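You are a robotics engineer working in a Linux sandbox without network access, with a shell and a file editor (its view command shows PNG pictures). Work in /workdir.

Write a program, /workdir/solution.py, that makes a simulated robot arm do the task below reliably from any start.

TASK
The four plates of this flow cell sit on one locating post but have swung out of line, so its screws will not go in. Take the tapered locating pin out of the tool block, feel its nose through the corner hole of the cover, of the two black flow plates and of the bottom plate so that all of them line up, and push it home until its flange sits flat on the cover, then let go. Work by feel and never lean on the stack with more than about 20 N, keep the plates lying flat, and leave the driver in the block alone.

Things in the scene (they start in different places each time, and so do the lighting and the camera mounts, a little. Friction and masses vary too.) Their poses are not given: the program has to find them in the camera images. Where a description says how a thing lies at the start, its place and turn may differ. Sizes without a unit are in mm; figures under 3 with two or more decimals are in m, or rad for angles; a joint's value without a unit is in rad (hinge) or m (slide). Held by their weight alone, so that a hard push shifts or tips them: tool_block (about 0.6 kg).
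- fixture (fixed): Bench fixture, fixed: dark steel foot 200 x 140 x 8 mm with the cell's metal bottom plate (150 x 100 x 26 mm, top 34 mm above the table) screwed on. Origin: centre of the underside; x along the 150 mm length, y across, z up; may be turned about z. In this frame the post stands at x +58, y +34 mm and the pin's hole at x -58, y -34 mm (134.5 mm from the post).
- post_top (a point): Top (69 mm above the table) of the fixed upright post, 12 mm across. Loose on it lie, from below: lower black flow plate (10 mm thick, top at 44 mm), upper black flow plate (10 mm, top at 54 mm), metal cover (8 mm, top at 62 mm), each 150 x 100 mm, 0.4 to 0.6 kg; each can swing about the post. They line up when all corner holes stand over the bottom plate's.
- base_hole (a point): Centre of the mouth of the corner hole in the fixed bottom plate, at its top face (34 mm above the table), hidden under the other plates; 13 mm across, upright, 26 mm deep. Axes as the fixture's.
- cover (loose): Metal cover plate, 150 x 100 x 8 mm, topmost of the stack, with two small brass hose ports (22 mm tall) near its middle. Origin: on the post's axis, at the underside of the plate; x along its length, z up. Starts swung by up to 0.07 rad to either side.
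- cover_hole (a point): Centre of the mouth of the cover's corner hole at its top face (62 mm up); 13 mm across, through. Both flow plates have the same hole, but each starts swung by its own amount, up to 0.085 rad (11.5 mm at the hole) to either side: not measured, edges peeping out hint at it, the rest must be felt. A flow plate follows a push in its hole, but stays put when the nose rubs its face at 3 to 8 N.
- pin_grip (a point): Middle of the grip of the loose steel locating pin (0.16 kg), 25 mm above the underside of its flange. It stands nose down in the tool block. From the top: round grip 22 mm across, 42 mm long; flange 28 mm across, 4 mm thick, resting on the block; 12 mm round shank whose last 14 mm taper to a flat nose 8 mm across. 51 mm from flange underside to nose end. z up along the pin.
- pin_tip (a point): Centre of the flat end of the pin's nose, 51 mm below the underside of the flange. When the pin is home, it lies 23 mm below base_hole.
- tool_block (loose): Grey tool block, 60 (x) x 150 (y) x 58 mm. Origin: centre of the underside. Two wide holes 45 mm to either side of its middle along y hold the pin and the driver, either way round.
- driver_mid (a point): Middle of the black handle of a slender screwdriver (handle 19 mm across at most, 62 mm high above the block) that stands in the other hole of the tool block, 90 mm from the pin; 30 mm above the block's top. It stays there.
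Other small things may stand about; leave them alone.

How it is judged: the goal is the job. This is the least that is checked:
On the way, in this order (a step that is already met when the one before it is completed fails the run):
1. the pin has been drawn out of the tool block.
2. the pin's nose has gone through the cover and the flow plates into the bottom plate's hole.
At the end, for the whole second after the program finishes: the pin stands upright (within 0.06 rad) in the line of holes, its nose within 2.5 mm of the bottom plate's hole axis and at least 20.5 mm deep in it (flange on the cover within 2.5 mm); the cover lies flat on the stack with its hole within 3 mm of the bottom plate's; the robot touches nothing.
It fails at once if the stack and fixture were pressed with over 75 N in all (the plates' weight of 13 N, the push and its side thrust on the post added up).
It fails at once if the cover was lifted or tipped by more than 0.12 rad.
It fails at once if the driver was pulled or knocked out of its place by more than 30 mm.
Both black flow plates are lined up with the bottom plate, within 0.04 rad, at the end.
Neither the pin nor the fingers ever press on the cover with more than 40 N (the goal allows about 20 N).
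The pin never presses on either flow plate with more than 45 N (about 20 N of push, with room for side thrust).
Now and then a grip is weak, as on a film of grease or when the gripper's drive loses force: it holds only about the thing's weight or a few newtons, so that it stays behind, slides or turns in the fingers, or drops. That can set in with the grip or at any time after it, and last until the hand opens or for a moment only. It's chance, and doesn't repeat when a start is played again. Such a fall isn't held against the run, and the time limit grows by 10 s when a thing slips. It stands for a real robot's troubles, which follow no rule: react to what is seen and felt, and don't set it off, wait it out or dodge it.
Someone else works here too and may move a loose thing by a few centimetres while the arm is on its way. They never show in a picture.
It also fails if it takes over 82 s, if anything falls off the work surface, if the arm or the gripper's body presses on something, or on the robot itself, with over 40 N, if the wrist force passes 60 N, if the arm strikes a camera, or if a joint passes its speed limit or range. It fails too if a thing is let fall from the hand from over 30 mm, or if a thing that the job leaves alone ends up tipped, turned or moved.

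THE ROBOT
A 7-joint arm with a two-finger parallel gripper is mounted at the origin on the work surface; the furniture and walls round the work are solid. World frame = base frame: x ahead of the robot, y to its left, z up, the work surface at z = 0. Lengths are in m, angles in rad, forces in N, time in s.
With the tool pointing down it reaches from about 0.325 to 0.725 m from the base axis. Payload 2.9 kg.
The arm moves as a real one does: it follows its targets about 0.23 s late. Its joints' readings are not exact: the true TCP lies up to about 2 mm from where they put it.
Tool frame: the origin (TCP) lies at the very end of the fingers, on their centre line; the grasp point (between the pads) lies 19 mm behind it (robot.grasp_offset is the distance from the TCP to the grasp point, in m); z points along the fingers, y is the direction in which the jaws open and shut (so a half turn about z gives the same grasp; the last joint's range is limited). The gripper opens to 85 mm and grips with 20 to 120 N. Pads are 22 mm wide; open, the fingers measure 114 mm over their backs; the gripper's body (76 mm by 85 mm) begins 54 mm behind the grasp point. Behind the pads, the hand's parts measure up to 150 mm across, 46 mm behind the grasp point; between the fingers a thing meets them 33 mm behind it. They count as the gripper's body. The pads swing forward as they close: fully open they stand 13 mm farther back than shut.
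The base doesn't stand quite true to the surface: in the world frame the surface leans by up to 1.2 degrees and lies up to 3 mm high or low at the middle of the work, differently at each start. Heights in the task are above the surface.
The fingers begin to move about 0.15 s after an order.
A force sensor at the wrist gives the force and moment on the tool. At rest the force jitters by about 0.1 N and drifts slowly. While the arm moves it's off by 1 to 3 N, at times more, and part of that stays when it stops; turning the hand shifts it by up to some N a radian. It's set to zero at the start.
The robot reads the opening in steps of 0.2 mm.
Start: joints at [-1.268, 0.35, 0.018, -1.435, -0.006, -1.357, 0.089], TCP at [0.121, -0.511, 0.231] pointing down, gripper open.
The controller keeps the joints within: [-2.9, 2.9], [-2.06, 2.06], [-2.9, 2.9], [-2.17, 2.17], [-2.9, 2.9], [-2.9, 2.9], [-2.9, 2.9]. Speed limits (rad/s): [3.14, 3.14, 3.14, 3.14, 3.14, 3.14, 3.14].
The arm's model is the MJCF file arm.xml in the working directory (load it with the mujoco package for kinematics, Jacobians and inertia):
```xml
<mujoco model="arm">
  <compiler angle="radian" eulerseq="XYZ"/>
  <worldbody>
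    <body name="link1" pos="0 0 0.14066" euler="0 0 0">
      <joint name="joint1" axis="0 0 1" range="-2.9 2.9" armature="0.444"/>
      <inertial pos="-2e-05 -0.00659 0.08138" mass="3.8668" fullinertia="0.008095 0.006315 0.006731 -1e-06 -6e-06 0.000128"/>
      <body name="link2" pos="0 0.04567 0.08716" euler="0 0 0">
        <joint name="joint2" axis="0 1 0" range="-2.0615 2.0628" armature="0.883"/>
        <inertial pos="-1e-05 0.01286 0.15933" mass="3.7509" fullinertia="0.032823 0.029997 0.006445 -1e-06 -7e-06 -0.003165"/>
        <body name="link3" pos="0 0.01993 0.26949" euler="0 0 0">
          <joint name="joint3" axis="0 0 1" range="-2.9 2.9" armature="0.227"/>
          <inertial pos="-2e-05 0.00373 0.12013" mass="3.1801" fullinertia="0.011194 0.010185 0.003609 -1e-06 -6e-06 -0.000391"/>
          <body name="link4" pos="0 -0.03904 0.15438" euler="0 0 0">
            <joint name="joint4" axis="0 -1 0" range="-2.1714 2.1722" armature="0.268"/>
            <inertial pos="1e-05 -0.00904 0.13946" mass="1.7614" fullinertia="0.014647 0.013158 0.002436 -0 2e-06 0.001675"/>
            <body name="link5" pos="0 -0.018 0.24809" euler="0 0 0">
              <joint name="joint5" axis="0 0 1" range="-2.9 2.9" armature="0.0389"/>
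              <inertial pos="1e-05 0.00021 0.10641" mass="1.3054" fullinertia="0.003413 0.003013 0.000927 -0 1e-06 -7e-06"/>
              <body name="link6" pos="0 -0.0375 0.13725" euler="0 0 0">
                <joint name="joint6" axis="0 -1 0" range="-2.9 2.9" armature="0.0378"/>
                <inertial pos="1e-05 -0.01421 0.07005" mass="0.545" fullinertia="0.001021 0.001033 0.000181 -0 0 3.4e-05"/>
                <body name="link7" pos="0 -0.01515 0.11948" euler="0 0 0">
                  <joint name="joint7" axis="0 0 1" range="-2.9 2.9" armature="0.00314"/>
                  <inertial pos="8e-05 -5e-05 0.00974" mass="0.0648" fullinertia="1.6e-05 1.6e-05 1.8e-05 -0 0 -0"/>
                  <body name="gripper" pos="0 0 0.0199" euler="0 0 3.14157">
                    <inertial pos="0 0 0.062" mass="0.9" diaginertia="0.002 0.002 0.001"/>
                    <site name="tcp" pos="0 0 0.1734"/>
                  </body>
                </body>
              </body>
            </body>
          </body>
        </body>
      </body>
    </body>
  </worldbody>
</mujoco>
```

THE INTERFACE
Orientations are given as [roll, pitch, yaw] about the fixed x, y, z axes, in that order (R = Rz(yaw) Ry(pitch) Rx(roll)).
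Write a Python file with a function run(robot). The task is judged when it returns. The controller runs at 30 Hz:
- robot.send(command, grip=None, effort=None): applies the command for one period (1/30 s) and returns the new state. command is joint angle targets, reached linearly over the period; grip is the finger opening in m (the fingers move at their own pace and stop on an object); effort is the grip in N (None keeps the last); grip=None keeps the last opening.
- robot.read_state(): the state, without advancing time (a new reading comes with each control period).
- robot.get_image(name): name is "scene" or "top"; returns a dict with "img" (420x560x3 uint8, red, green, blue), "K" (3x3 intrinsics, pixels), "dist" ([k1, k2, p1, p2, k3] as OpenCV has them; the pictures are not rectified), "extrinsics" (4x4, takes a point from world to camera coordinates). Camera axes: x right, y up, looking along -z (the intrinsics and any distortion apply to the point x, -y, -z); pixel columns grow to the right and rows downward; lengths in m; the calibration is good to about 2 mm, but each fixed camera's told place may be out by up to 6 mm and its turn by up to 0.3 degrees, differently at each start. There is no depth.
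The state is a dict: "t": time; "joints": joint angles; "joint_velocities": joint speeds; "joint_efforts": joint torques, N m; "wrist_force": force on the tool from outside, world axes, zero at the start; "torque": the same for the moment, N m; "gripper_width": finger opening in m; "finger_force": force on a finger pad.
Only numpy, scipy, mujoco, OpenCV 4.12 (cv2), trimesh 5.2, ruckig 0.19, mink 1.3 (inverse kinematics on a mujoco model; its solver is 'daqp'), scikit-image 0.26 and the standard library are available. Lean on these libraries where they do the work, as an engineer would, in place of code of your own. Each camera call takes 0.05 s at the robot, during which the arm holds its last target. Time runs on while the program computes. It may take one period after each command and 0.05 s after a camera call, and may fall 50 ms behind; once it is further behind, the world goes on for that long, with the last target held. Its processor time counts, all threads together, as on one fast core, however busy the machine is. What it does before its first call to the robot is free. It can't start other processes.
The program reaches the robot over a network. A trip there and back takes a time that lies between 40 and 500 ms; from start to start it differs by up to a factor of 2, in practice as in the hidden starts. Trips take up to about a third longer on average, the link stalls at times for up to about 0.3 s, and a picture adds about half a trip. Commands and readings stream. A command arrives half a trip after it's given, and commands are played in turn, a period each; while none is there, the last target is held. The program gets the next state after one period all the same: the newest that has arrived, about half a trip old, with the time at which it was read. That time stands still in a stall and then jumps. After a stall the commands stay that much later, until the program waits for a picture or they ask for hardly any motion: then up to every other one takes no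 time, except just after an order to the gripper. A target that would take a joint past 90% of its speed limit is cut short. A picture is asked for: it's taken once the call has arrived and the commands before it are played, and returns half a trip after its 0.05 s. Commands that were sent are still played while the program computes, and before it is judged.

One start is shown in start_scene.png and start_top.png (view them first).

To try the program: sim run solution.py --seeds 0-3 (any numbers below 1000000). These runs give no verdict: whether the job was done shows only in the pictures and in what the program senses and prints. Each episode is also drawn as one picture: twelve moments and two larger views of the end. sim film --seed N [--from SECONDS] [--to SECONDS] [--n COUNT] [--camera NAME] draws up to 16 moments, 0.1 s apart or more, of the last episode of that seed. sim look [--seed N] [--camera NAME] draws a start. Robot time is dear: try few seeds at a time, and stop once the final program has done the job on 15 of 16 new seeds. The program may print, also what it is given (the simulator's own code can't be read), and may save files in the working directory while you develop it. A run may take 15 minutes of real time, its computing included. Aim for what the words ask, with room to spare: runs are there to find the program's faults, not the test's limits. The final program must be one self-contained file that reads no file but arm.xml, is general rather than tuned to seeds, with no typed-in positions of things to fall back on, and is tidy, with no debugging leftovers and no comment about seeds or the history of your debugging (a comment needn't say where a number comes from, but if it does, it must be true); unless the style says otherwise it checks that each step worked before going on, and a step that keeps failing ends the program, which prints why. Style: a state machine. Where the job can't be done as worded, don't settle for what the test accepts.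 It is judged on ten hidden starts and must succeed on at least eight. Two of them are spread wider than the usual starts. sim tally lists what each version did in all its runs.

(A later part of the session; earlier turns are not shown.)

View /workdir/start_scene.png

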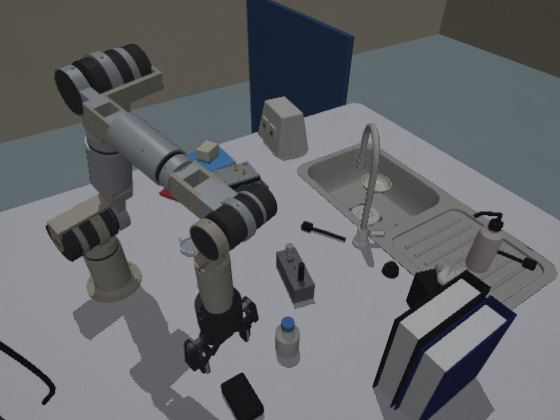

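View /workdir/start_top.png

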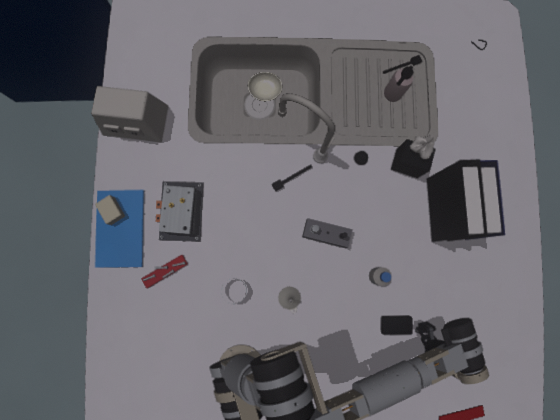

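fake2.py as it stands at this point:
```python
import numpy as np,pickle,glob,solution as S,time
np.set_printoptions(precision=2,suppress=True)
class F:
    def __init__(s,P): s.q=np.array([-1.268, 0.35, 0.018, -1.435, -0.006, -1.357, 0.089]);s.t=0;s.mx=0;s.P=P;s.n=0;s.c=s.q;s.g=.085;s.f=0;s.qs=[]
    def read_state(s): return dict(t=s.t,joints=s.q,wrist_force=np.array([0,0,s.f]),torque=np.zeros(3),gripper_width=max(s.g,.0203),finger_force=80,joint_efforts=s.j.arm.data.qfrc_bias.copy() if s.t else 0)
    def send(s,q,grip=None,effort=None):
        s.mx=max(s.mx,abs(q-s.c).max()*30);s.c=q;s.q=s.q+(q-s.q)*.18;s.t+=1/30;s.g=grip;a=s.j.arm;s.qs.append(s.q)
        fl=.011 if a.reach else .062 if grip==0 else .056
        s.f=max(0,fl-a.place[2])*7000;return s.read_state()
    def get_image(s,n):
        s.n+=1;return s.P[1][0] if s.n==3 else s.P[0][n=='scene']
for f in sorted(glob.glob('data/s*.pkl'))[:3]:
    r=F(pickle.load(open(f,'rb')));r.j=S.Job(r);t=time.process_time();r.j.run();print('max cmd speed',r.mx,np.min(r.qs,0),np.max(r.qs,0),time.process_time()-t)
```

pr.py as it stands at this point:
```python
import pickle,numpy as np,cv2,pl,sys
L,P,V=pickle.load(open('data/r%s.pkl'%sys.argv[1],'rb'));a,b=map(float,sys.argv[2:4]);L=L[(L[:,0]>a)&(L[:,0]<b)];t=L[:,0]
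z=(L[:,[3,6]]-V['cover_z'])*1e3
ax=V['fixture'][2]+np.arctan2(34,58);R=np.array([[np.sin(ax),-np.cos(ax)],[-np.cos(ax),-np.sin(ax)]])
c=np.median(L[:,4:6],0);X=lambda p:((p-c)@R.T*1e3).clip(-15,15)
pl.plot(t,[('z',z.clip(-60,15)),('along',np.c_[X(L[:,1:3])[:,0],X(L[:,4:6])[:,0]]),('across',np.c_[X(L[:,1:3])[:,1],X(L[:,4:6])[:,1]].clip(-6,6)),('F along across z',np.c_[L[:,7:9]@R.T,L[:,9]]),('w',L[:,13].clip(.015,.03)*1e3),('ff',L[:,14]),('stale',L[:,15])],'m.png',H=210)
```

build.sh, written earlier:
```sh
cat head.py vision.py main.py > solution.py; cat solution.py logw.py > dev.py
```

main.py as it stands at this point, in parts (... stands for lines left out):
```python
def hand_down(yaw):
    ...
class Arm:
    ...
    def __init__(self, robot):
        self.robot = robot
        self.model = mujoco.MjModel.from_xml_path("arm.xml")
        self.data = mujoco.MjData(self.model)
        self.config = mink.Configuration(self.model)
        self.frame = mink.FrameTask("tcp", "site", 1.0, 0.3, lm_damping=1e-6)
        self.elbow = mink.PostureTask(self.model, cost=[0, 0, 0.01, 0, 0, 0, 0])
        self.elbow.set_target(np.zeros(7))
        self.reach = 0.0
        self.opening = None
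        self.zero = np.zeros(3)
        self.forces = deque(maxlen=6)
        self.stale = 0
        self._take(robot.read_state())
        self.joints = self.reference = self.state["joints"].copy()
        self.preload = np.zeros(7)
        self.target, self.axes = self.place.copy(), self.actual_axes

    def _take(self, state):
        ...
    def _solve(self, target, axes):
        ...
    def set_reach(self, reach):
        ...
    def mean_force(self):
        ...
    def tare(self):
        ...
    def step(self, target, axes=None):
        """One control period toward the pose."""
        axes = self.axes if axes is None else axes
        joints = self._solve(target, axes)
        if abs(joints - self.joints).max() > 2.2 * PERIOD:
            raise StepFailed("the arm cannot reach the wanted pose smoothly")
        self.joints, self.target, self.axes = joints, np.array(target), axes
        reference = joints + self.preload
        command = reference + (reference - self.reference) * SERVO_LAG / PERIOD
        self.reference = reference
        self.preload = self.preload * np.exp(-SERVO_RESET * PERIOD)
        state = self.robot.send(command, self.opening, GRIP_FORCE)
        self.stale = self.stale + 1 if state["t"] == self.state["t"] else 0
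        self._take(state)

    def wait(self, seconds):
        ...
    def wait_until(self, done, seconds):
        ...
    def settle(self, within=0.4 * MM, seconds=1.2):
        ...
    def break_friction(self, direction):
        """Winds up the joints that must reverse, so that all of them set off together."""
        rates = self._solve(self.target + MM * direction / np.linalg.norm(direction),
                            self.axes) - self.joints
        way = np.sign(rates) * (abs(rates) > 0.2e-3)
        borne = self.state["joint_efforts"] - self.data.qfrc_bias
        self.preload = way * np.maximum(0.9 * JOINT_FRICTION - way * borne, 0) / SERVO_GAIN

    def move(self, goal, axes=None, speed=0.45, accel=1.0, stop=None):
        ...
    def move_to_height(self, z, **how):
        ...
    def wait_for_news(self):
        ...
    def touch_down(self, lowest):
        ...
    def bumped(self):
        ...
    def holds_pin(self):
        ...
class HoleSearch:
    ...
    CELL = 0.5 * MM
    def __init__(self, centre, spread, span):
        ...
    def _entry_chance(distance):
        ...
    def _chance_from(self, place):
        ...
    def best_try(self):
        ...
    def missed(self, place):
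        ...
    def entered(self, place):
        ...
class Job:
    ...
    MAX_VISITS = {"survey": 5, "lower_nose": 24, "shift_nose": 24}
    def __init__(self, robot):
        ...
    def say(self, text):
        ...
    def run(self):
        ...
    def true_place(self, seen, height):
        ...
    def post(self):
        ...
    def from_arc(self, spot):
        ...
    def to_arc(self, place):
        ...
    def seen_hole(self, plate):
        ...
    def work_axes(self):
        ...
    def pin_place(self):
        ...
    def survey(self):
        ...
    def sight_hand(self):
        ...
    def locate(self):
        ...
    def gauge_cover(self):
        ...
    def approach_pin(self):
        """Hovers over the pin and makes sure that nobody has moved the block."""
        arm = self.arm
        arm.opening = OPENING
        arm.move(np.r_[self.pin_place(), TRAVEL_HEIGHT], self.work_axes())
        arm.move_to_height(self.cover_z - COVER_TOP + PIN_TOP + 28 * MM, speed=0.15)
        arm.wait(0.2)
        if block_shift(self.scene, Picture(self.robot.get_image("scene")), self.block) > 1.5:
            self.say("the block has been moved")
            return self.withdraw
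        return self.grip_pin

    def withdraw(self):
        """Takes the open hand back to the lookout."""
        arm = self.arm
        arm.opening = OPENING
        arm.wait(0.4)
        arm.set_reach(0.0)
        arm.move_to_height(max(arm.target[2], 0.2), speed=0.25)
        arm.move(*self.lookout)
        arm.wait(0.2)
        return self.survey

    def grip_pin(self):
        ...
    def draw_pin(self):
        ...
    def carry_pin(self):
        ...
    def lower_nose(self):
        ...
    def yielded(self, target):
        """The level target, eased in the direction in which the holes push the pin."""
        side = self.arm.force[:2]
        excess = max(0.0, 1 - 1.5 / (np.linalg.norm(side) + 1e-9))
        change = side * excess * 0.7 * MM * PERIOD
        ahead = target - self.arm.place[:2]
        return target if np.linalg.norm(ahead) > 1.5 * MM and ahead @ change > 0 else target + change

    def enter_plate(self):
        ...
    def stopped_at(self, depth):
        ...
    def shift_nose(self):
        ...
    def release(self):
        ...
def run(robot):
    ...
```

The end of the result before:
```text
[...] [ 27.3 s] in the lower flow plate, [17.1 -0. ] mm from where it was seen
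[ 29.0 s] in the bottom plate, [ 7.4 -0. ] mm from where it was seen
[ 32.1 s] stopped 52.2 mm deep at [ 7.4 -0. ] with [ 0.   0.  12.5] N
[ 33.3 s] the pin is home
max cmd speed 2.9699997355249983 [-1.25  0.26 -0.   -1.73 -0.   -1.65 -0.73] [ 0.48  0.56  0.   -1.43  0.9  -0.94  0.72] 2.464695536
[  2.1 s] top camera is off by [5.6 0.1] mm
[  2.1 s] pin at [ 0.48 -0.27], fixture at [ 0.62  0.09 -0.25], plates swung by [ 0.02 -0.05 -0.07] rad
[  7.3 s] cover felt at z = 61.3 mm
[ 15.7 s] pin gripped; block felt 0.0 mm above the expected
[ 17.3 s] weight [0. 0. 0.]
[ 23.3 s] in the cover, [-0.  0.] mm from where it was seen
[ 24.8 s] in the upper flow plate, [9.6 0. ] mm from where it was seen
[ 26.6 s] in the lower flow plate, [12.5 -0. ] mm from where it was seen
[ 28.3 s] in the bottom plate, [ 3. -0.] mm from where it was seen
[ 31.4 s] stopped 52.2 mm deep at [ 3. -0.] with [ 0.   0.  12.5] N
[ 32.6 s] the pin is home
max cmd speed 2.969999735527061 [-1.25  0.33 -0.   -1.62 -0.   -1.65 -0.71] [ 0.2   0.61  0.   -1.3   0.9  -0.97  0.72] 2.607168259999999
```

```bash
cd /workdir; python - <<'E'
s=open('main.py').read()
s=s.replace("        self.preload = np.zeros(7)\n","        self.preload, self.preload_due = np.zeros(7), np.zeros(7)\n")
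s=s.replace("""        reference = joints + self.preload
""","""        self.preload = self.preload * np.exp(-SERVO_RESET * PERIOD) + 0.45 * self.preload_due
        self.preload_due = 0.55 * self.preload_due
        reference = joints + self.preload
""").replace("""        self.preload = self.preload * np.exp(-SERVO_RESET * PERIOD)
        state""","        state")
s=s.replace("self.preload = way *","self.preload_due = way *")
open('main.py','w').write(s)
E
sh build.sh; OMP_NUM_THREADS=1 python fake2.py | grep max; sim run dev.py --seeds 2-3
```

```text
max cmd speed 2.969999735507964 [-1.25  0.32 -0.   -1.74 -0.   -1.64 -0.66] [ 0.28  0.59  0.   -1.38  0.9  -0.91  0.72] 5.354078814999999
max cmd speed 2.9699997355249983 [-1.25  0.26 -0.   -1.73 -0.   -1.65 -0.73] [ 0.48  0.56  0.   -1.43  0.9  -0.94  0.72] 2.2865459690000005
max cmd speed 2.969999735527061 [-1.25  0.33 -0.   -1.62 -0.   -1.65 -0.71] [ 0.2   0.61  0.   -1.3   0.9  -0.97  0.72] 2.913486322999999
seed 2: ran (46.08 s, 0.67 s of it while the program computed)
  peaks (forces smoothed over 0.04 s; joint_speed as a share of its limit): {'wrist_N': 13.43, 'joint_speed': 0.28}
  printed:
    [  3.8 s] top camera is off by [5.4 0. ] mm
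    [  3.8 s] pin at [ 0.476 -0.265], fixture at [ 0.616  0.087 -0.248], plates swung by [ 0.023 -0.049 -0.07 ] rad
    [  9.3 s] cover felt at z = 64.1 mm
    [ 20.8 s] pin gripped; block felt -4.7 mm above the expected
    [ 22.4 s] weight [ 0.09  0.14 -2.55]
    [ 29.1 s] in the cover, [0.3 0.2] mm from where it was seen
    [ 30.2 s] stopped 7.9 mm deep at [ 3.4 -0.1] with [-1.8 -0.3  8.9] N
    [ 33.3 s] in the upper flow plate, [0.1 0. ] mm from where it was seen
    [ 35.1 s] in the lower flow plate, [4.2 0.2] mm from where it was seen
    [ 36.3 s] stopped 27.6 mm deep at [-6.6 -0.2] with [-2.1 -1.2  6.7] N
    [ 39.9 s] in the bottom plate, [0.9 0.2] mm from where it was seen
    [ 42.9 s] stopped 50.6 mm deep at [2.3 0.5] with [-1.8 -4.2 11.2] N
    [ 44.4 s] the pin is home
    data/r88397.pkl
seed 3: ran (46.2 s, 0.69 s of it while the program computed)
  peaks (forces smoothed over 0.04 s; joint_speed as a share of its limit): {'wrist_N': 11.19, 'joint_speed': 0.27}
  printed:
    [  3.1 s] top camera is off by [ 1.2 -5.4] mm
    [  3.1 s] pin at [ 0.497 -0.08 ], fixture at [0.552 0.138 0.054], plates swung by [ 0.059  0.011 -0.049] rad
    [  9.5 s] cover felt at z = 61.1 mm
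    [ 18.3 s] pin gripped; block felt -1.3 mm above the expected
    [ 19.9 s] weight [ 0.13  0.22 -2.4 ]
    [ 25.9 s] in the cover, [0.5 0.2] mm from where it was seen
    [ 27.1 s] stopped 8.2 mm deep at [8.5 0.5] with [-1.  -1.2  8.2] N
    [ 29.8 s] in the upper flow plate, [-0.3  0.8] mm from where it was seen
    [ 31.1 s] stopped 18.2 mm deep at [1.5 0.3] with [-3.2 -0.5  8.6] N
    [ 34.0 s] in the lower flow plate, [0.5 0.7] mm from where it was seen
    [ 35.3 s] stopped 28.1 mm deep at [-5.8  0.5] with [-2.5 -1.4  7.1] N
    [ 38.6 s] in the bottom plate, [-0.2  0.7] mm from where it was seen
    [ 41.9 s] stopped 51.0 mm deep at [0.8 0.9] with [-0.1 -1.2 11.3] N
    [ 44.6 s] the pin is home
    data/r97824.pkl
seed 2 drawn, picture: /workdir/pics/film_18_2.png
seed 3 drawn, picture: /workdir/pics/film_18_3.png
2 run
```

```bash
cd /workdir; python pr.py 88397 23 46
```

View /workdir/m.png

View /workdir/pics/film_18_2.png

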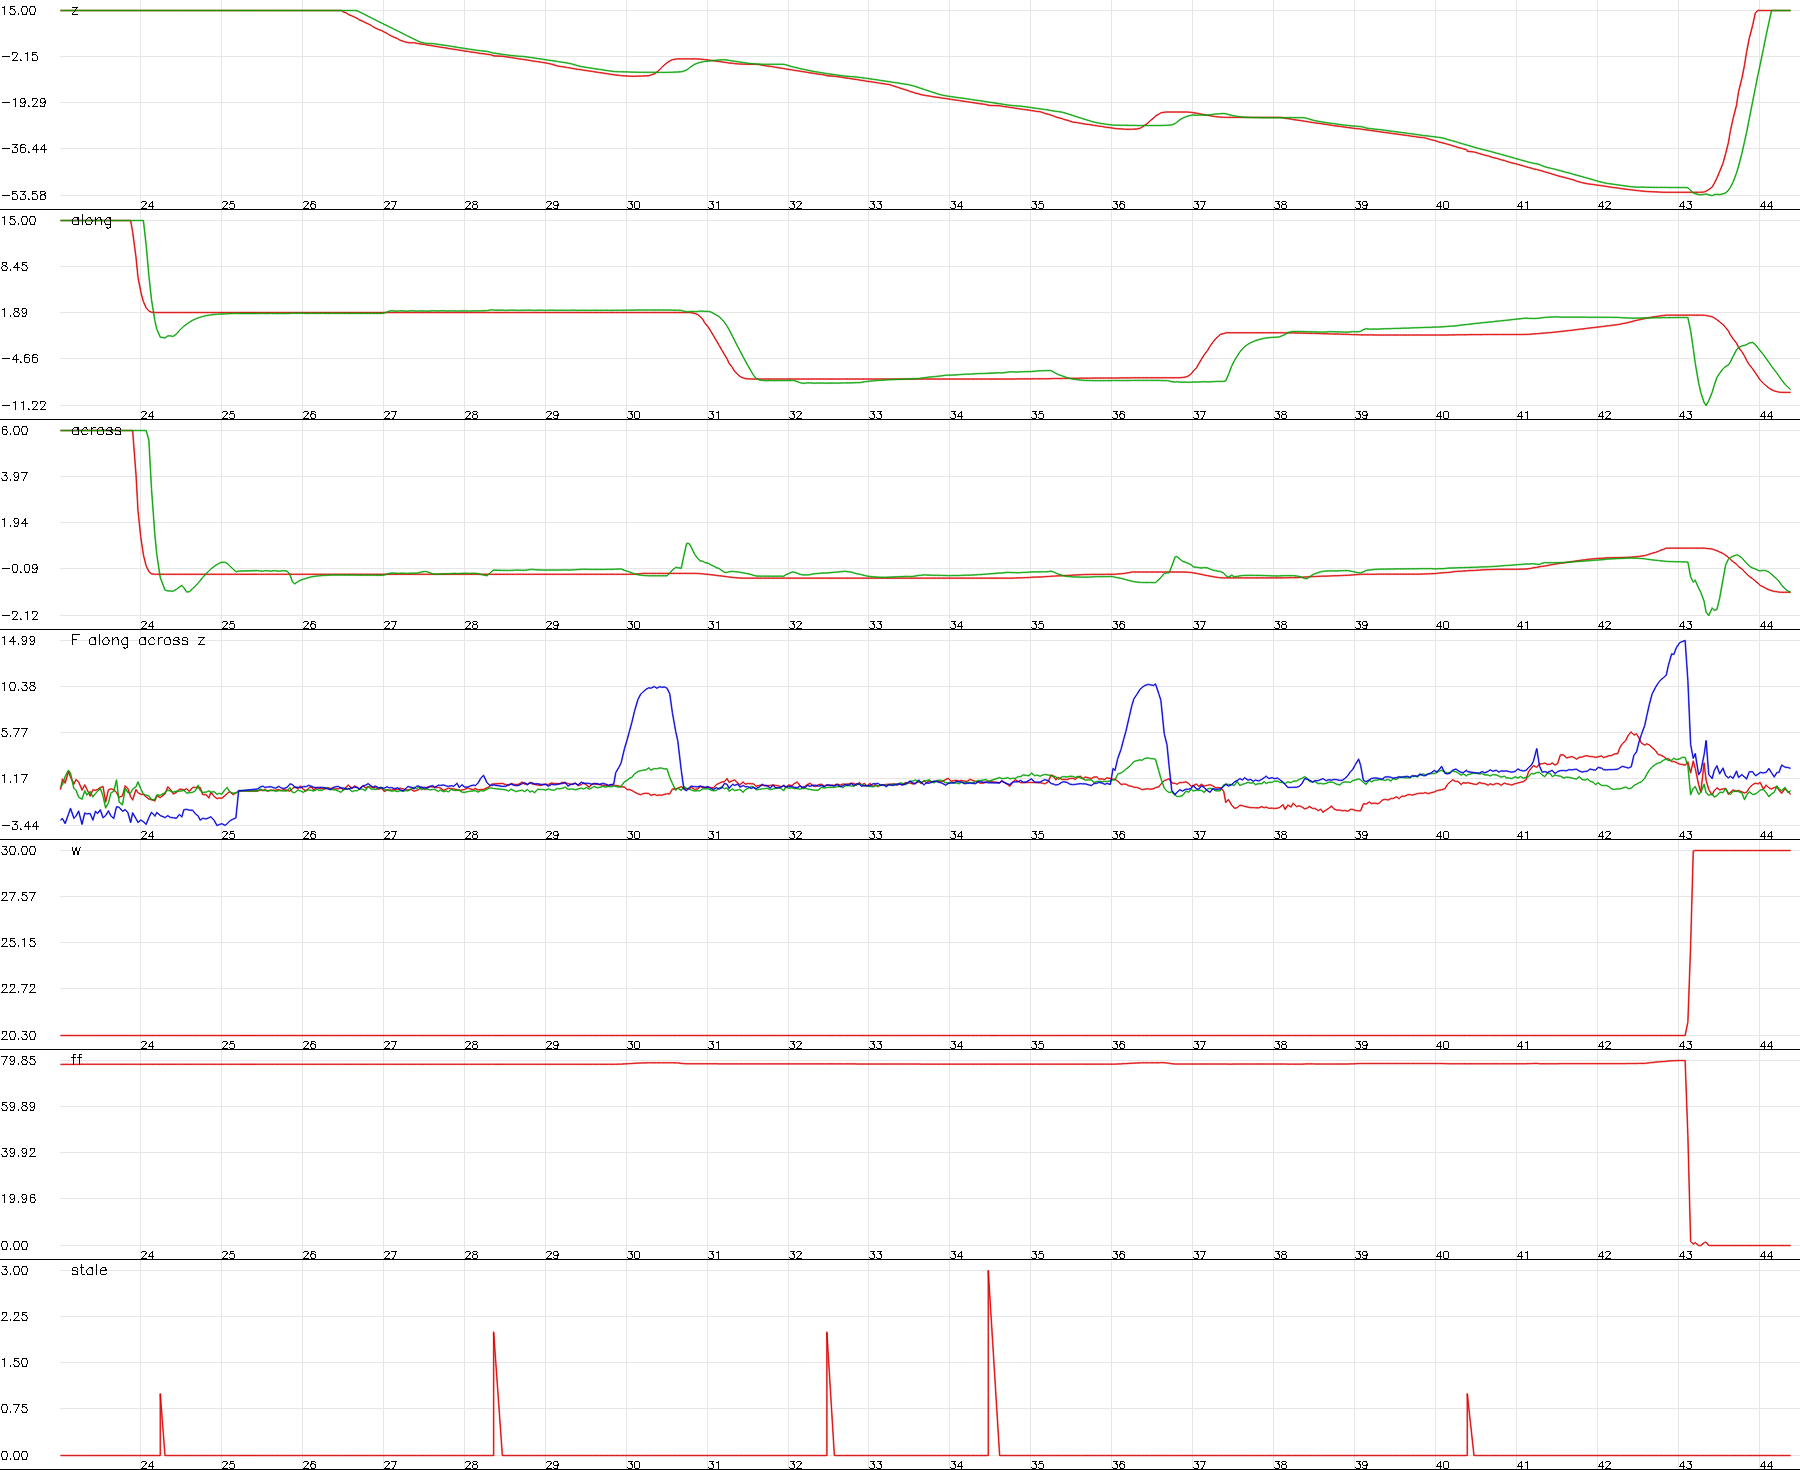

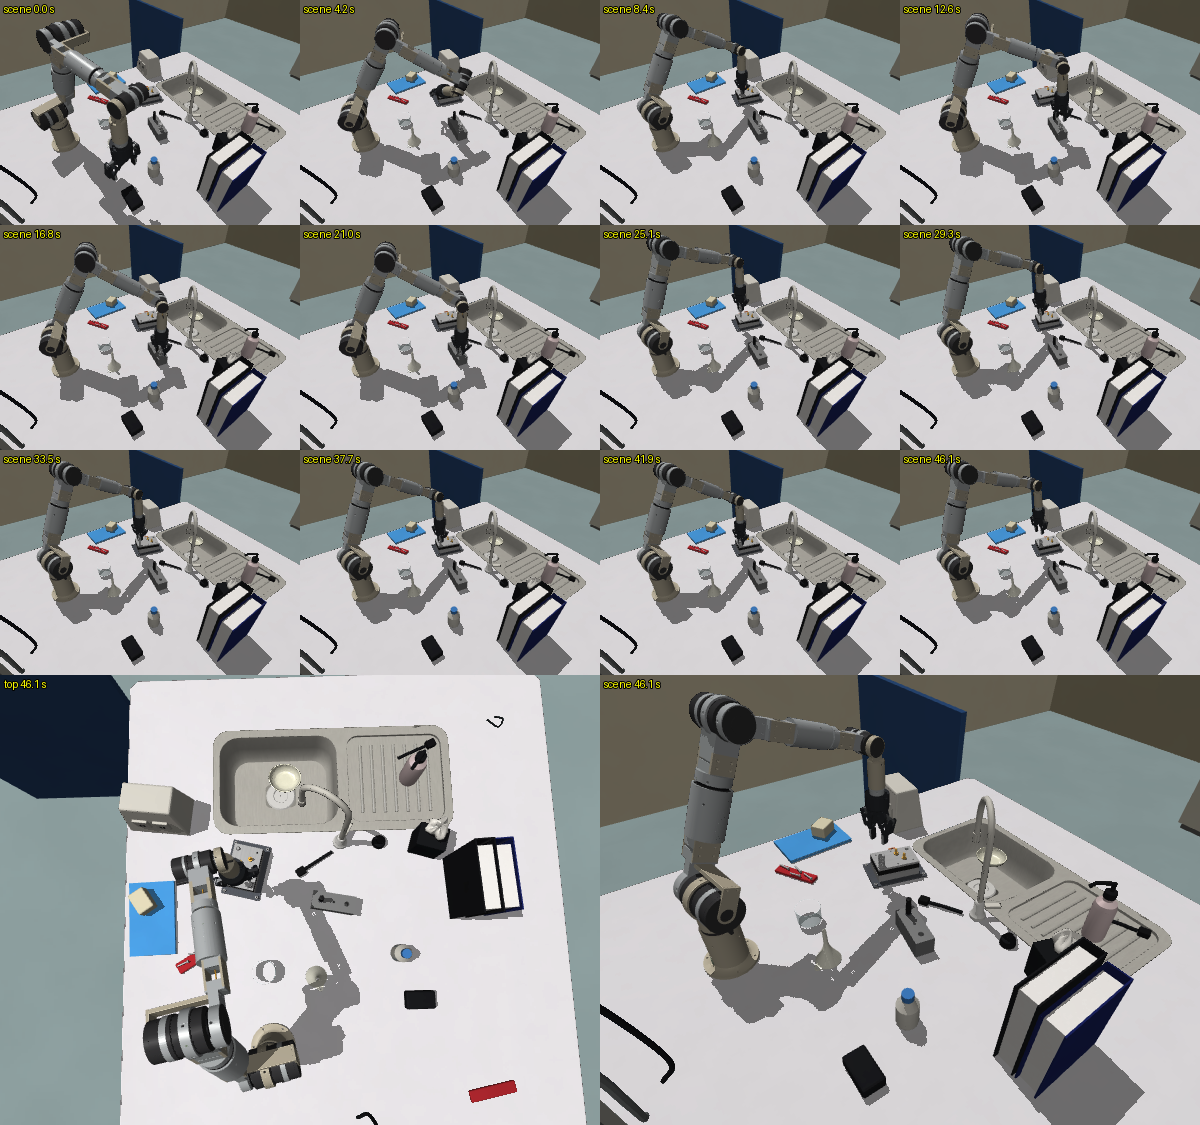

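```bash
cd /workdir; python -c "
import pickle,numpy as np
np.set_printoptions(precision=2,suppress=True,linewidth=250)
for n,a in (('88397',42.6),('97824',41.7)):
  L,P,V=pickle.load(open('data/r%s.pkl'%n,'rb'));L=L[(L[:,0]>a)&(L[:,0]<a+1.0)]
  print(np.c_[L[:,0],(L[:,4:7]-L[:,1:4])*1e3,L[:,7:13],L[:,13]*1e3,(L[:,26:33]-L[0,26:33])*1e3,L[:,33:40]])
"
```

```text
[[ 42.63   0.21   0.1    1.63  -0.72  -4.97   8.63  -1.04   0.19  -0.01  20.3    0.     0.     0.     0.     0.     0.     0.    -0.39 -16.81   3.88   4.75   1.91   1.6   -0.08]
 [ 42.67   0.25   0.18   1.67  -1.1   -4.81   9.66  -0.98   0.25   0.01  20.3   -0.23   0.03   0.19   0.03   0.04  -0.01  -0.59  -0.49 -16.5    3.78   4.63   1.88   1.68  -0.08]
 [ 42.71   0.29   0.25   1.7   -1.42  -4.61  10.31  -0.94   0.31   0.    20.3   -0.44   0.04   0.36   0.06   0.08  -0.    -1.21  -0.61 -16.18   3.68   4.46   1.88   1.8   -0.09]
 [ 42.74   0.33   0.31   1.73  -1.65  -4.25  10.74  -0.91   0.36  -0.    20.3   -0.58   0.04   0.46   0.06   0.12   0.02  -1.72  -0.7  -15.98   3.6    4.28   1.85   1.88  -0.1 ]
 [ 42.77   0.37   0.38   1.76  -1.7   -4.23  11.01  -0.88   0.41   0.01  20.3   -0.67   0.05   0.53   0.07   0.14   0.04  -2.08  -0.75 -15.91   3.58   4.18   1.91   1.91  -0.11]
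 [ 42.81   0.41   0.44   1.79  -1.99  -4.13  11.3   -0.85   0.45  -0.    20.3   -0.81   0.04   0.63   0.07   0.18   0.07  -2.63  -0.82 -15.79   3.49   3.98   1.89   1.99  -0.11]
 [ 42.84   0.46   0.5    1.81  -2.15  -3.97  11.54  -0.82   0.47   0.01  20.3   -0.91   0.03   0.7    0.06   0.2    0.1   -2.97  -0.89 -15.82   3.41   3.81   1.9    2.03  -0.09]
 [ 42.87   0.47   0.5    1.8   -2.02  -3.91  12.5   -0.77   0.47   0.    20.3   -0.98   0.     0.76  -0.02   0.2    0.22  -3.36  -0.89 -15.89   3.37   4.35   1.88   1.99  -0.12]
 [ 42.91   0.47   0.5    1.79  -2.13  -3.67  13.65  -0.75   0.48  -0.01  20.3   -1.04  -0.09   0.81  -0.21   0.2    0.48  -3.49  -1.04 -16.02   3.35   4.08   1.91   2.    -0.07]
 [ 42.93   0.47   0.5    1.78  -2.29  -3.72  13.59  -0.73   0.48  -0.    20.3   -1.08  -0.11   0.85  -0.26   0.21   0.53  -3.59  -1.07 -16.09   3.31   4.03   1.88   2.03  -0.07]
 [ 42.97   0.48   0.49   1.77  -2.22  -3.58  14.27  -0.7    0.5   -0.    20.3   -1.14  -0.14   0.89  -0.31   0.22   0.61  -3.71  -1.11 -16.21   3.28   3.89   1.89   2.04  -0.09]
 [ 43.01   0.48   0.49   1.77  -2.32  -3.45  14.77  -0.67   0.51  -0.01  20.3   -1.2   -0.17   0.93  -0.38   0.23   0.71  -3.84  -1.14 -16.35   3.25   3.78   1.9    2.07  -0.1 ]
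 [ 43.03   0.48   0.49   1.76  -2.46  -3.47  14.86  -0.67   0.53  -0.    20.3   -1.22  -0.18   0.94  -0.4    0.24   0.73  -3.88  -1.14 -16.35   3.27   3.74   1.91   2.09  -0.12]
 [ 43.08   0.49   0.49   1.76  -2.5   -3.39  14.99  -0.68   0.53   0.01  20.3   -1.22  -0.18   0.95  -0.4    0.23   0.74  -3.92  -1.14 -16.34   3.26   3.75   1.9    2.1   -0.09]
 [ 43.11   0.5    0.49   1.71  -1.6   -3.46  10.98  -0.77   0.37   0.01  21.    -1.23  -0.15   0.96  -0.53   0.22   0.99  -4.02  -1.12 -16.31   3.27   3.98   1.92   1.92  -0.09]
 [ 43.14   0.6    2.46   0.66   0.87  -1.64   4.62  -0.52  -0.09  -0.01  25.02  -1.43   0.71   1.27  -1.42   6.11   4.57  -4.05  -0.78 -19.38   2.42   5.64   1.15   0.82  -0.1 ]
 [ 43.17   0.11   4.97  -0.2    0.58  -2.92   3.25  -0.31  -0.01  -0.01  29.97  -1.48   1.24   3.71  -2.25   9.84   5.91  -3.26  -0.63 -19.9    2.37   6.25   0.95   0.97  -0.1 ]
 [ 43.2   -0.54   6.94  -0.48   0.21  -2.26   3.72  -0.44  -0.05  -0.01  33.51  -1.45   1.27   7.27  -2.44   9.72   4.68  -3.    -0.98 -18.85   2.28   5.87   0.56   0.89  -0.06]
 [ 43.24  -0.99   9.71  -0.84   0.49  -0.5    1.61  -0.04  -0.02  -0.01  39.88   1.27   1.6    9.24  -2.61  10.21   4.75  -2.04  -1.67 -19.71   0.66   5.53  -0.06   0.84   0.  ]
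 [ 43.27  -1.19  11.06  -0.94   0.14   0.16   1.96   0.01   0.01  -0.01  42.95   3.61   1.8    9.34  -2.51  10.24   4.66  -2.06  -2.32 -20.19  -0.19   5.54  -0.44   0.8    0.01]
 [ 43.31  -1.21  12.55  -0.89   0.14  -2.86   3.63  -0.49  -0.07  -0.01  43.9    7.51   1.72   9.36  -2.44   8.03   4.71  -2.19  -3.86 -19.29  -1.68   5.52  -1.07   0.7    0.02]
 [ 43.33  -0.86  13.02  -1.03   0.48  -0.95   5.    -0.45  -0.08  -0.    43.9    7.75   1.54   9.53  -2.19   8.63   5.41  -2.72  -5.17 -19.27  -2.58   5.57  -1.36   0.66   0.05]
 [ 43.37  -0.52  12.34  -1.92   0.45  -0.01   1.63  -0.01  -0.01  -0.    43.9    5.98   1.81   9.23  -2.54  10.21   7.01  -2.68  -2.08 -19.28  -3.71   5.57  -1.84   0.49   0.09]
 [ 43.41  -0.49  11.01  -3.08   0.16   0.47   1.23   0.     0.03  -0.    43.9    3.86   2.16   9.29  -2.66  10.05   6.96  -2.63  -2.02 -24.29  -4.62   7.11  -2.09   0.1    0.1 ]
 [ 43.43  -0.11   9.9   -4.18   0.6    0.15   2.03  -0.02  -0.01  -0.    43.9    3.26   1.91   8.8   -2.44   8.84   7.01  -2.39  -2.03 -31.96  -4.2    9.93  -1.88  -0.36   0.12]
 [ 43.47   0.2    8.59  -6.     0.55  -0.14   2.51  -0.04  -0.01   0.    43.9    2.97   1.88   7.93  -2.46   7.44   7.31  -2.21  -2.14 -37.26  -4.08  12.37  -1.85  -1.05   0.1 ]
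 [ 43.5   -0.07   7.56  -8.58   0.16  -0.07   1.71  -0.01  -0.     0.    43.9    2.88   2.13   7.33  -2.56   6.67   6.5   -2.03  -2.31 -40.41  -4.63  14.06  -1.99  -0.98   0.1 ]
 [ 43.54  -0.66   6.34 -11.36   0.22  -0.14   2.27  -0.03  -0.    -0.    43.9    3.11   1.88   6.44  -2.47   5.68   4.21  -1.77  -2.36 -42.04  -4.38  15.94  -1.92  -0.99   0.09]
 [ 43.58  -1.12   5.42 -14.54  -0.17  -0.3    1.52  -0.02   0.01  -0.01  43.9    3.46   1.47   5.81  -2.17   5.08   1.96  -1.51  -2.34 -43.67  -4.48  16.09  -2.03  -0.94   0.13]]
[[ 41.73   0.47  -0.99   1.69  -0.09  -1.28  11.02  -0.26  -0.    -0.01  20.3    0.     0.     0.     0.     0.     0.     0.     2.97 -13.21   0.08   3.07   1.11   0.98  -0.11]
 [ 41.76   0.47  -1.     1.72  -0.21  -1.26  11.27  -0.25  -0.    -0.    20.3    0.03   0.02   0.     0.02  -0.08  -0.03   0.08   2.97 -13.12   0.07   2.95   1.1    0.98  -0.12]
 [ 41.79   0.47  -1.     1.75  -0.05  -1.15  11.42  -0.24   0.    -0.    20.3    0.06   0.04  -0.     0.03  -0.13  -0.06   0.15   2.94 -13.04   0.09   2.95   1.07   1.    -0.12]
 [ 41.83   0.47  -1.     1.78  -0.07  -1.08  11.61  -0.23  -0.    -0.01  20.3    0.09   0.05   0.     0.04  -0.19  -0.08   0.21   2.94 -12.93   0.06   2.89   1.09   0.97  -0.09]
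 [ 41.86   0.47  -1.01   1.78  -0.15  -1.31  11.89  -0.22   0.01  -0.01  20.3    0.11   0.06   0.     0.05  -0.24  -0.1    0.26   2.93 -12.89   0.07   2.85   1.13   0.97  -0.11]
 [ 41.89   0.47  -1.01   1.77  -0.03  -1.11  12.04  -0.23   0.    -0.01  20.3    0.13   0.08   0.     0.06  -0.28  -0.12   0.31   2.94 -12.84   0.06   2.85   1.11   0.98  -0.14]
 [ 41.92   0.47  -1.01   1.78  -0.11  -0.99  12.    -0.22   0.01   0.    20.3    0.15   0.09   0.     0.07  -0.31  -0.14   0.34   2.91 -12.79   0.09   2.76   1.13   0.99  -0.15]
 [ 41.96   0.46  -1.01   1.77  -0.19  -1.08  12.19  -0.22   0.01   0.01  20.3    0.16   0.1    0.     0.07  -0.35  -0.15   0.38   2.92 -12.74   0.06   2.76   1.12   0.97  -0.13]
 [ 41.99   0.46  -1.01   1.77  -0.09  -1.07  12.32  -0.22   0.01  -0.01  20.3    0.18   0.11   0.     0.08  -0.38  -0.17   0.41   2.88 -12.71   0.07   2.75   1.09   0.96  -0.12]
 [ 42.02   0.46  -1.02   1.77  -0.09  -1.12  12.27  -0.21   0.01   0.    20.3    0.19   0.11   0.     0.08  -0.39  -0.17   0.44   2.92 -12.69   0.06   2.75   1.1    0.94  -0.14]
 [ 42.06   0.46  -1.02   1.77  -0.24  -1.07  12.32  -0.21   0.    -0.01  20.3    0.19   0.11   0.     0.08  -0.41  -0.17   0.45   2.87 -12.73   0.07   2.77   1.12   0.98  -0.12]
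 [ 42.09   0.49  -0.97   1.7    0.48  -0.86   6.68  -0.27  -0.04   0.01  21.     0.19   0.14   0.01  -0.06  -0.29   0.19   0.46   2.91 -12.7    0.07   2.75   1.11   0.85  -0.11]
 [ 42.12   0.37  -0.03   0.79  -0.44   2.67   1.72   0.16   0.06   0.    25.02  -0.     0.93   0.28  -1.29   2.67   3.25   0.77   2.91 -16.44   0.06   5.38   0.26   0.87  -0.09]
 [ 42.16  -0.46   0.26  -0.05  -0.21   0.89   1.12   0.05   0.05   0.    29.97   0.79   1.89   0.35  -2.37   2.94   3.54   0.71   2.06 -18.65   0.08   6.14   0.75   0.83  -0.08]
 [ 42.19  -0.82   0.42  -0.26  -0.38   0.08   1.87   0.01   0.03  -0.    34.93   1.45   2.07   0.28  -2.79   2.83   3.46   0.35   2.05 -17.11   0.15   5.71   0.77   0.88  -0.1 ]
 [ 42.23  -0.82   0.61  -0.33   0.16  -0.03   1.77   0.01   0.01  -0.    39.88   1.82   2.21   0.27  -2.77   2.79   3.62   0.06   2.08 -16.97   0.22   5.38   0.76   0.87  -0.11]
 [ 42.26  -0.88   0.66  -0.4   -0.34  -0.22   1.92  -0.01   0.03  -0.    43.42   1.97   2.33   0.26  -2.79   2.79   3.57  -0.19   1.73 -17.06   0.28   5.33   0.77   0.92  -0.1 ]
 [ 42.29  -0.87   0.62  -0.53  -0.03  -0.06   1.8   -0.     0.01   0.    43.9    1.93   2.39   0.24  -2.77   2.77   3.6   -0.41   1.41 -17.01   0.34   5.36   0.73   0.89  -0.11]
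 [ 42.33  -0.88   0.57  -0.85  -0.16  -0.02   1.95  -0.01   0.03  -0.    43.9    1.84   2.42   0.23  -2.78   2.78   3.58  -0.59   1.09 -17.02   0.42   5.4    0.8    0.91  -0.12]
 [ 42.36  -0.86   0.53  -1.43  -0.05  -0.05   1.9   -0.01   0.02  -0.    43.9    1.78   2.45   0.23  -2.78   2.77   3.59  -0.76   0.8  -17.02   0.44   5.35   0.73   0.95  -0.09]
 [ 42.39  -0.86   0.52  -2.38  -0.03   0.02   1.76  -0.01   0.02   0.    43.9    1.76   2.45   0.23  -2.78   2.78   3.59  -0.9    0.48 -21.52   0.48   6.93   0.75   0.78  -0.11]
 [ 42.42  -0.84   0.52  -3.78   0.06   0.03   1.77  -0.     0.02  -0.    43.9    1.78   2.45   0.24  -2.78   2.78   3.59  -1.03   0.2  -30.75   0.54  10.48   0.74   0.28  -0.12]
 [ 42.46  -0.82   0.51  -5.72   0.02  -0.02   1.83  -0.01   0.02   0.01  43.9    1.78   2.45   0.24  -2.78   2.78   3.59  -1.13  -0.11 -35.3    0.62  12.68   0.78  -0.2   -0.1 ]
 [ 42.49  -0.8    0.48  -8.23  -0.04  -0.06   1.81  -0.     0.02   0.01  43.9    1.77   2.45   0.24  -2.78   2.78   3.59  -1.23  -0.38 -38.49   0.65  14.4    0.75  -0.75  -0.07]
 [ 42.52  -0.83   0.45 -11.24   0.41  -0.08   1.41  -0.    -0.01   0.01  43.9    1.75   2.38   0.26  -2.76   2.79   3.34  -1.31  -0.66 -39.6    0.73  15.     0.73  -1.15  -0.08]
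 [ 42.56  -1.07   0.33 -14.32  -0.31  -0.14   1.4   -0.01   0.03   0.01  43.9    1.74   1.76   0.26  -2.13   2.81   1.17  -1.37  -0.93 -40.22   0.78  15.39   0.75  -0.96  -0.1 ]
 [ 42.59  -0.96   0.28 -17.27  -0.2    0.26   1.58  -0.01   0.02  -0.    43.9    1.66   0.35   0.26  -0.84   2.8   -1.58  -1.41  -1.16 -39.9    0.83  15.17   0.73  -0.99  -0.09]
 [ 42.62  -0.76   0.23 -20.07  -0.59   0.24   1.36  -0.01   0.01   0.    43.9    1.54  -1.8    0.25   0.91   2.8   -5.25  -1.43  -1.35 -39.99   0.91  15.15   0.72  -0.98  -0.09]
 [ 42.66  -0.6    0.15 -22.64  -0.2    0.16   1.69  -0.     0.02   0.    43.9    1.37  -4.72   0.26   3.06   2.8  -10.13  -1.44  -1.46 -40.03   0.99  15.25   0.72  -1.04  -0.11]
 [ 42.69  -0.45   0.03 -24.83  -0.57   0.13   1.66  -0.     0.03  -0.    43.9    1.15  -8.46   0.25   5.67   2.81 -16.27  -1.44  -1.57 -40.     1.04  15.33   0.73  -1.01  -0.09]]
```

```bash
cd /workdir; python - <<'E'
s=open('main.py').read()
s=s.replace("        self.elbow.set_target(np.zeros(7))\n","")
s=s.replace("        self.preload, self.preload_due =","        self.elbow.set_target(self.joints)\n        self.preload, self.preload_due =")
s=s.replace("""        excess = max(0.0, 1 - 1.5 / (np.linalg.norm(side) + 1e-9))
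        change = side * excess * 0.7 * MM * PERIOD
""","""        # Only the fixed bottom plate is given way to readily; the loose ones are to be pushed.
        ignored, rate = (1.5, 0.7 * MM) if self.plate < len(PLATES) else (0.8, 1.5 * MM)
        change = side * max(0.0, 1 - ignored / (np.linalg.norm(side) + 1e-9)) * rate * PERIOD
""")
s=s.replace("""        arm.opening = OPENING
        if not arm.wait_until(lambda: arm.state["gripper_width"] > OPENING - 4 * MM, 2.0):
            raise StepFailed("the fingers do not open")
        arm.move(arm.place + 90 * MM * UP, speed=0.15, accel=0.5)
""","""        for _ in range(round(1.5 / PERIOD)):  # side load left in the arm would jerk the opening hand
            if np.linalg.norm(arm.mean_force()[:2]) < 1.5:
                break
            arm.step(np.r_[self.yielded(arm.target[:2]), arm.target[2]])
        arm.opening = 70 * MM
        if not arm.wait_until(lambda: arm.state["gripper_width"] > 65 * MM, 2.0):
            raise StepFailed("the fingers do not open")
        arm.move(arm.target + 90 * MM * UP, speed=0.15, accel=0.5)
""")
open('main.py','w').write(s)
E
sh build.sh; OMP_NUM_THREADS=1 python fake2.py | grep max; sim run dev.py --seeds 4-11 | grep -v drawn
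```

```text
max cmd speed 0.8813291463838513 [-1.27  0.31  0.02 -1.75 -0.01 -1.64 -0.65] [ 0.27  0.59  0.02 -1.38  0.89 -0.91  0.73] 2.272429055
max cmd speed 1.059931434246336 [-1.27  0.26  0.02 -1.74 -0.01 -1.64 -0.73] [ 0.47  0.56  0.02 -1.44  0.9  -0.94  0.73] 2.0192528029999997
max cmd speed 0.9561492506801361 [-1.27  0.33  0.02 -1.62 -0.01 -1.64 -0.7 ] [ 0.19  0.61  0.02 -1.31  0.9  -0.97  0.73] 1.7209554109999994
seed 4: ran (40.23 s, 1.12 s of it while the program computed)
  peaks (forces smoothed over 0.04 s; joint_speed as a share of its limit): {'wrist_N': 27.19, 'joint_speed': 0.27}
  printed:
    [  3.0 s] top camera is off by [-4.3  1.4] mm
    [  3.0 s] pin at [ 0.495 -0.228], fixture at [ 0.542  0.042 -0.257], plates swung by [-0.018 -0.003 -0.05 ] rad
    [  8.9 s] cover felt at z = 64.6 mm
    [ 18.7 s] pin gripped; block felt 0.9 mm above the expected
    [ 20.3 s] weight [-0.11  0.06 -2.37]
    [ 26.5 s] in the cover, [0.4 0.1] mm from where it was seen
    [ 28.1 s] in the upper flow plate, [-1.2  0. ] mm from where it was seen
    [ 28.8 s] stopped 14.2 mm deep at [-1.2 -0.2] with [ 0.  -0.6 14.2] N
    [ 31.9 s] in the lower flow plate, [-0.  -0.3] mm from where it was seen
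    [ 32.5 s] stopped 24.0 mm deep at [-7.  -0.6] with [-1.7 -0.4 16. ] N
    [ 36.3 s] in the bottom plate, [ 0.5 -0.7] mm from where it was seen
    [ 38.5 s] stopped 46.8 mm deep at [ 0.3 -0.6] with [-2.6 -0.7 12.5] N
    [ 38.5 s] giving up in lower_nose: the pin is jammed in the bottom plate
    data/r96515.pkl
seed 5: ran (47.08 s, 0.93 s of it while the program computed)
  peaks (forces smoothed over 0.04 s; joint_speed as a share of its limit): {'wrist_N': 20.79, 'joint_speed': 0.3}
  printed:
    [  3.4 s] top camera is off by [-0.4 -1.6] mm
    [  3.4 s] pin at [ 0.487 -0.218], fixture at [ 0.525  0.226 -0.137], plates swung by [ 0.056 -0.038 -0.07 ] rad
    [  8.8 s] cover felt at z = 66.5 mm
    [ 21.1 s] pin gripped; block felt -6.9 mm above the expected
    [ 22.7 s] weight [ 0.07  0.93 -3.17]
    [ 29.4 s] in the cover, [ 0.2 -0. ] mm from where it was seen
    [ 30.4 s] stopped 7.9 mm deep at [ 7.8 -0.1] with [-0.4  0.2  6.5] N
    [ 33.2 s] in the upper flow plate, [-0.1 -0.1] mm from where it was seen
    [ 35.1 s] in the lower flow plate, [ 4.  -0.1] mm from where it was seen
    [ 36.4 s] stopped 27.6 mm deep at [-5.4 -0.1] with [-1.   1.7  7. ] N
    [ 39.3 s] in the bottom plate, [ 0.1 -0.1] mm from where it was seen
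    [ 42.2 s] stopped 50.6 mm deep at [ 1.2 -0.1] with [-0.9 -2.5 11.4] N
    [ 45.4 s] the pin is home
    data/r96937.pkl
seed 6: ran (48.55 s, 1.07 s of it while the program computed)
  peaks (forces smoothed over 0.04 s; joint_speed as a share of its limit): {'wrist_N': 22.96, 'joint_speed': 0.31}
  printed:
    [  3.0 s] top camera is off by [ 0.7 -2.4] mm
    [  3.0 s] pin at [ 0.419 -0.216], fixture at [ 0.557  0.219 -0.075], plates swung by [ 0.043  0.065 -0.026] rad
    [  8.8 s] cover felt at z = 65.4 mm
    [ 18.8 s] pin gripped; block felt -0.0 mm above the expected
    [ 20.4 s] weight [ 0.04  0.38 -1.86]
    [ 27.1 s] in the cover, [ 0.1 -0.3] mm from where it was seen
    [ 28.4 s] stopped 8.0 mm deep at [ 5.9 -0.2] with [-0.1  0.5  8.2] N
    [ 31.1 s] in the upper flow plate, [ 1.  -0.2] mm from where it was seen
    [ 32.2 s] stopped 17.7 mm deep at [10.  -0.2] with [-0.6  0.9  6.9] N
    [ 36.1 s] in the lower flow plate, [-0.1 -0.5] mm from where it was seen
    [ 37.3 s] stopped 27.7 mm deep at [-3.3 -0.8] with [ 0.5 -0.6  7.8] N
    [ 40.9 s] in the bottom plate, [ 1.4 -1. ] mm from where it was seen
    [ 43.6 s] stopped 50.5 mm deep at [ 1.1 -1.3] with [-1.8 -1.7 11.5] N
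    [ 46.9 s] the pin is home
    data/r125222.pkl
seed 7: ran (52.53 s, 1.22 s of it while the program computed)
  peaks (forces smoothed over 0.04 s; joint_speed as a share of its limit): {'wrist_N': 12.13, 'joint_speed': 0.3}
  printed:
    [  3.3 s] top camera is off by [1.  0.1] mm
    [  3.3 s] pin at [ 0.407 -0.334], fixture at [ 0.589  0.22  -0.16 ], plates swung by [ 0.007 -0.029  0.062] rad
    [  8.6 s] cover felt at z = 68.9 mm
    [ 22.4 s] pin gripped; block felt -9.7 mm above the expected
    [ 23.9 s] weight [-0.03  0.02 -2.87]
    [ 31.0 s] in the cover, [-0.2 -0. ] mm from where it was seen
    [ 32.3 s] stopped 8.4 mm deep at [ 1.1 -0.1] with [-0.9  0.9  8.6] N
    [ 35.0 s] in the upper flow plate, [-0.2 -0.1] mm from where it was seen
    [ 36.3 s] stopped 18.0 mm deep at [-3.8 -0.2] with [-0.3 -0.   7.1] N
    [ 39.5 s] in the lower flow plate, [-0.4 -0.1] mm from where it was seen
    [ 40.9 s] stopped 28.1 mm deep at [ 7.8 -0.2] with [-1.1  1.9  7. ] N
    [ 45.1 s] in the bottom plate, [-0.5 -0.3] mm from where it was seen
    [ 47.9 s] stopped 50.9 mm deep at [ 0.5 -0.4] with [-0.6 -0.3 11.5] N
    [ 50.8 s] the pin is home
    data/r120628.pkl
seed 8: ran (43.51 s, 0.88 s of it while the program computed)
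  peaks (forces smoothed over 0.04 s; joint_speed as a share of its limit): {'wrist_N': 13.26, 'joint_speed': 0.3}
  printed:
    [  3.9 s] top camera is off by [-0.  -3.6] mm
    [  3.9 s] pin at [ 0.346 -0.314], fixture at [0.621 0.063 0.17 ], plates swung by [-0.009 -0.039 -0.019] rad
    [ 10.5 s] cover felt at z = 61.0 mm
    [ 20.5 s] pin gripped; block felt 2.2 mm above the expected
    [ 22.1 s] weight [-0.26 -0.24 -2.32]
    [ 29.0 s] in the cover, [ 0.1 -0. ] mm from where it was seen
    [ 30.5 s] in the upper flow plate, [4.1 0.2] mm from where it was seen
    [ 32.3 s] in the lower flow plate, [ 1.  -0.1] mm from where it was seen
    [ 33.7 s] stopped 28.2 mm deep at [-1.2 -0.2] with [-3.2  0.8 10. ] N
    [ 37.0 s] in the bottom plate, [2.3 0.3] mm from where it was seen
    [ 39.8 s] stopped 50.6 mm deep at [1.9 0.8] with [-1.2 -0.3 11.2] N
    [ 41.7 s] the pin is home
    data/r100540.pkl
seed 9: ran (59.6 s, 2.03 s of it while the program computed)
  peaks (forces smoothed over 0.04 s; joint_speed as a share of its limit): {'wrist_N': 20.54, 'joint_speed': 0.31}
  printed:
    [  2.9 s] top camera is off by [8.1 2.5] mm
    [  2.9 s] pin at [ 0.446 -0.108], fixture at [0.483 0.033 0.163], plates swung by [ 0.042 -0.073  0.076] rad
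    [  9.9 s] cover felt at z = 61.3 mm
    [ 17.6 s] pin gripped; block felt 0.7 mm above the expected
    [ 19.2 s] weight [-0.24 -0.04 -1.37]
    [ 19.2 s] the pin stayed behind
    [ 22.3 s] pin at [ 0.446 -0.108], fixture at [0.483 0.033 0.164], plates swung by [ 0.042 -0.072  0.076] rad
    [ 31.2 s] pin gripped; block felt 0.7 mm above the expected
    [ 32.8 s] weight [-0.1  -0.05 -2.92]
    [ 38.7 s] in the cover, [-0. -0.] mm from where it was seen
    [ 39.8 s] stopped 7.7 mm deep at [ 5.8 -0.3] with [-2.2  0.6 10.8] N
    [ 43.0 s] in the upper flow plate, [-0.1 -0.4] mm from where it was seen
    [ 44.1 s] stopped 17.6 mm deep at [-9.8 -0.5] with [-0.4  0.3  7.1] N
    [ 47.7 s] in the lower flow plate, [-0.  -0.4] mm from where it was seen
    [ 48.9 s] stopped 27.6 mm deep at [10.3 -0.8] with [-1.8  1.6  6.5] N
    [ 52.2 s] in the bottom plate, [ 0.3 -0.7] mm from where it was seen
    [ 54.8 s] stopped 50.5 mm deep at [ 0.3 -0.5] with [-3.8  0.8 11.2] N
    [ 58.0 s] the pin is home
    data/r92267.pkl
seed 10: ran (46.58 s, 0.96 s of it while the program computed)
  peaks (forces smoothed over 0.04 s; joint_speed as a share of its limit): {'wrist_N': 18.61, 'joint_speed': 0.27}
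  printed:
    [  3.2 s] top camera is off by [0.6 0.7] mm
    [  3.2 s] pin at [ 0.52  -0.152], fixture at [ 0.549  0.129 -0.218], plates swung by [ 0.069 -0.024  0.067] rad
    [  8.9 s] cover felt at z = 65.2 mm
    [ 18.4 s] pin gripped; block felt -2.0 mm above the expected
    [ 20.0 s] weight [-0.37 -0.16 -2.62]
    [ 26.1 s] in the cover, [0.4 0.1] mm from where it was seen
    [ 27.1 s] stopped 7.6 mm deep at [ 9.8 -0.2] with [-1.3 -0.5  7.1] N
    [ 30.2 s] in the upper flow plate, [ 0.6 -0.2] mm from where it was seen
    [ 31.3 s] stopped 17.4 mm deep at [-1.8 -0.4] with [-0.9 -0.9  6.5] N
    [ 34.6 s] in the lower flow plate, [-0.  -0.2] mm from where it was seen
    [ 35.8 s] stopped 27.5 mm deep at [ 9.7 -0.4] with [-1.9 -1.4  7.2] N
    [ 39.0 s] in the bottom plate, [ 0.9 -0.2] mm from where it was seen
    [ 41.7 s] stopped 50.3 mm deep at [ 2.6 -0. ] with [-2.8 -1.3 11.7] N
    [ 44.9 s] the pin is home
    data/r110330.pkl
seed 11: ran (48.11 s, 1.27 s of it while the program computed)
  peaks (forces smoothed over 0.04 s; joint_speed as a share of its limit): {'wrist_N': 19.26, 'joint_speed': 0.27}
  printed:
    [  3.1 s] top camera is off by [-6.1 -0.5] mm
    [  3.1 s] pin at [ 0.406 -0.153], fixture at [ 0.612  0.051 -0.279], plates swung by [ 0.036  0.01  -0.059] rad
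    [ 11.3 s] cover felt at z = 58.9 mm
    [ 19.9 s] pin gripped; block felt 0.1 mm above the expected
    [ 21.5 s] weight [ 0.15 -0.48 -3.41]
    [ 27.7 s] in the cover, [-0.1 -0. ] mm from where it was seen
    [ 28.8 s] stopped 8.0 mm deep at [ 4.7 -0.1] with [-0.5  0.5  8.1] N
    [ 31.5 s] in the upper flow plate, [-1.2 -0.1] mm from where it was seen
    [ 32.8 s] stopped 17.7 mm deep at [ 0.1 -0.2] with [-0.2 -0.2  7.1] N
    [ 35.8 s] in the lower flow plate, [-0.2 -0.3] mm from where it was seen
    [ 37.0 s] stopped 27.7 mm deep at [-8.1 -0.2] with [-0.3 -0.2  7. ] N
    [ 40.5 s] in the bottom plate, [-0.2 -0.2] mm from where it was seen
    [ 43.2 s] stopped 50.6 mm deep at [-0.3 -0.5] with [-2.4  0.1 11.5] N
    [ 46.4 s] the pin is home
    data/r106735.pkl
8 run
```

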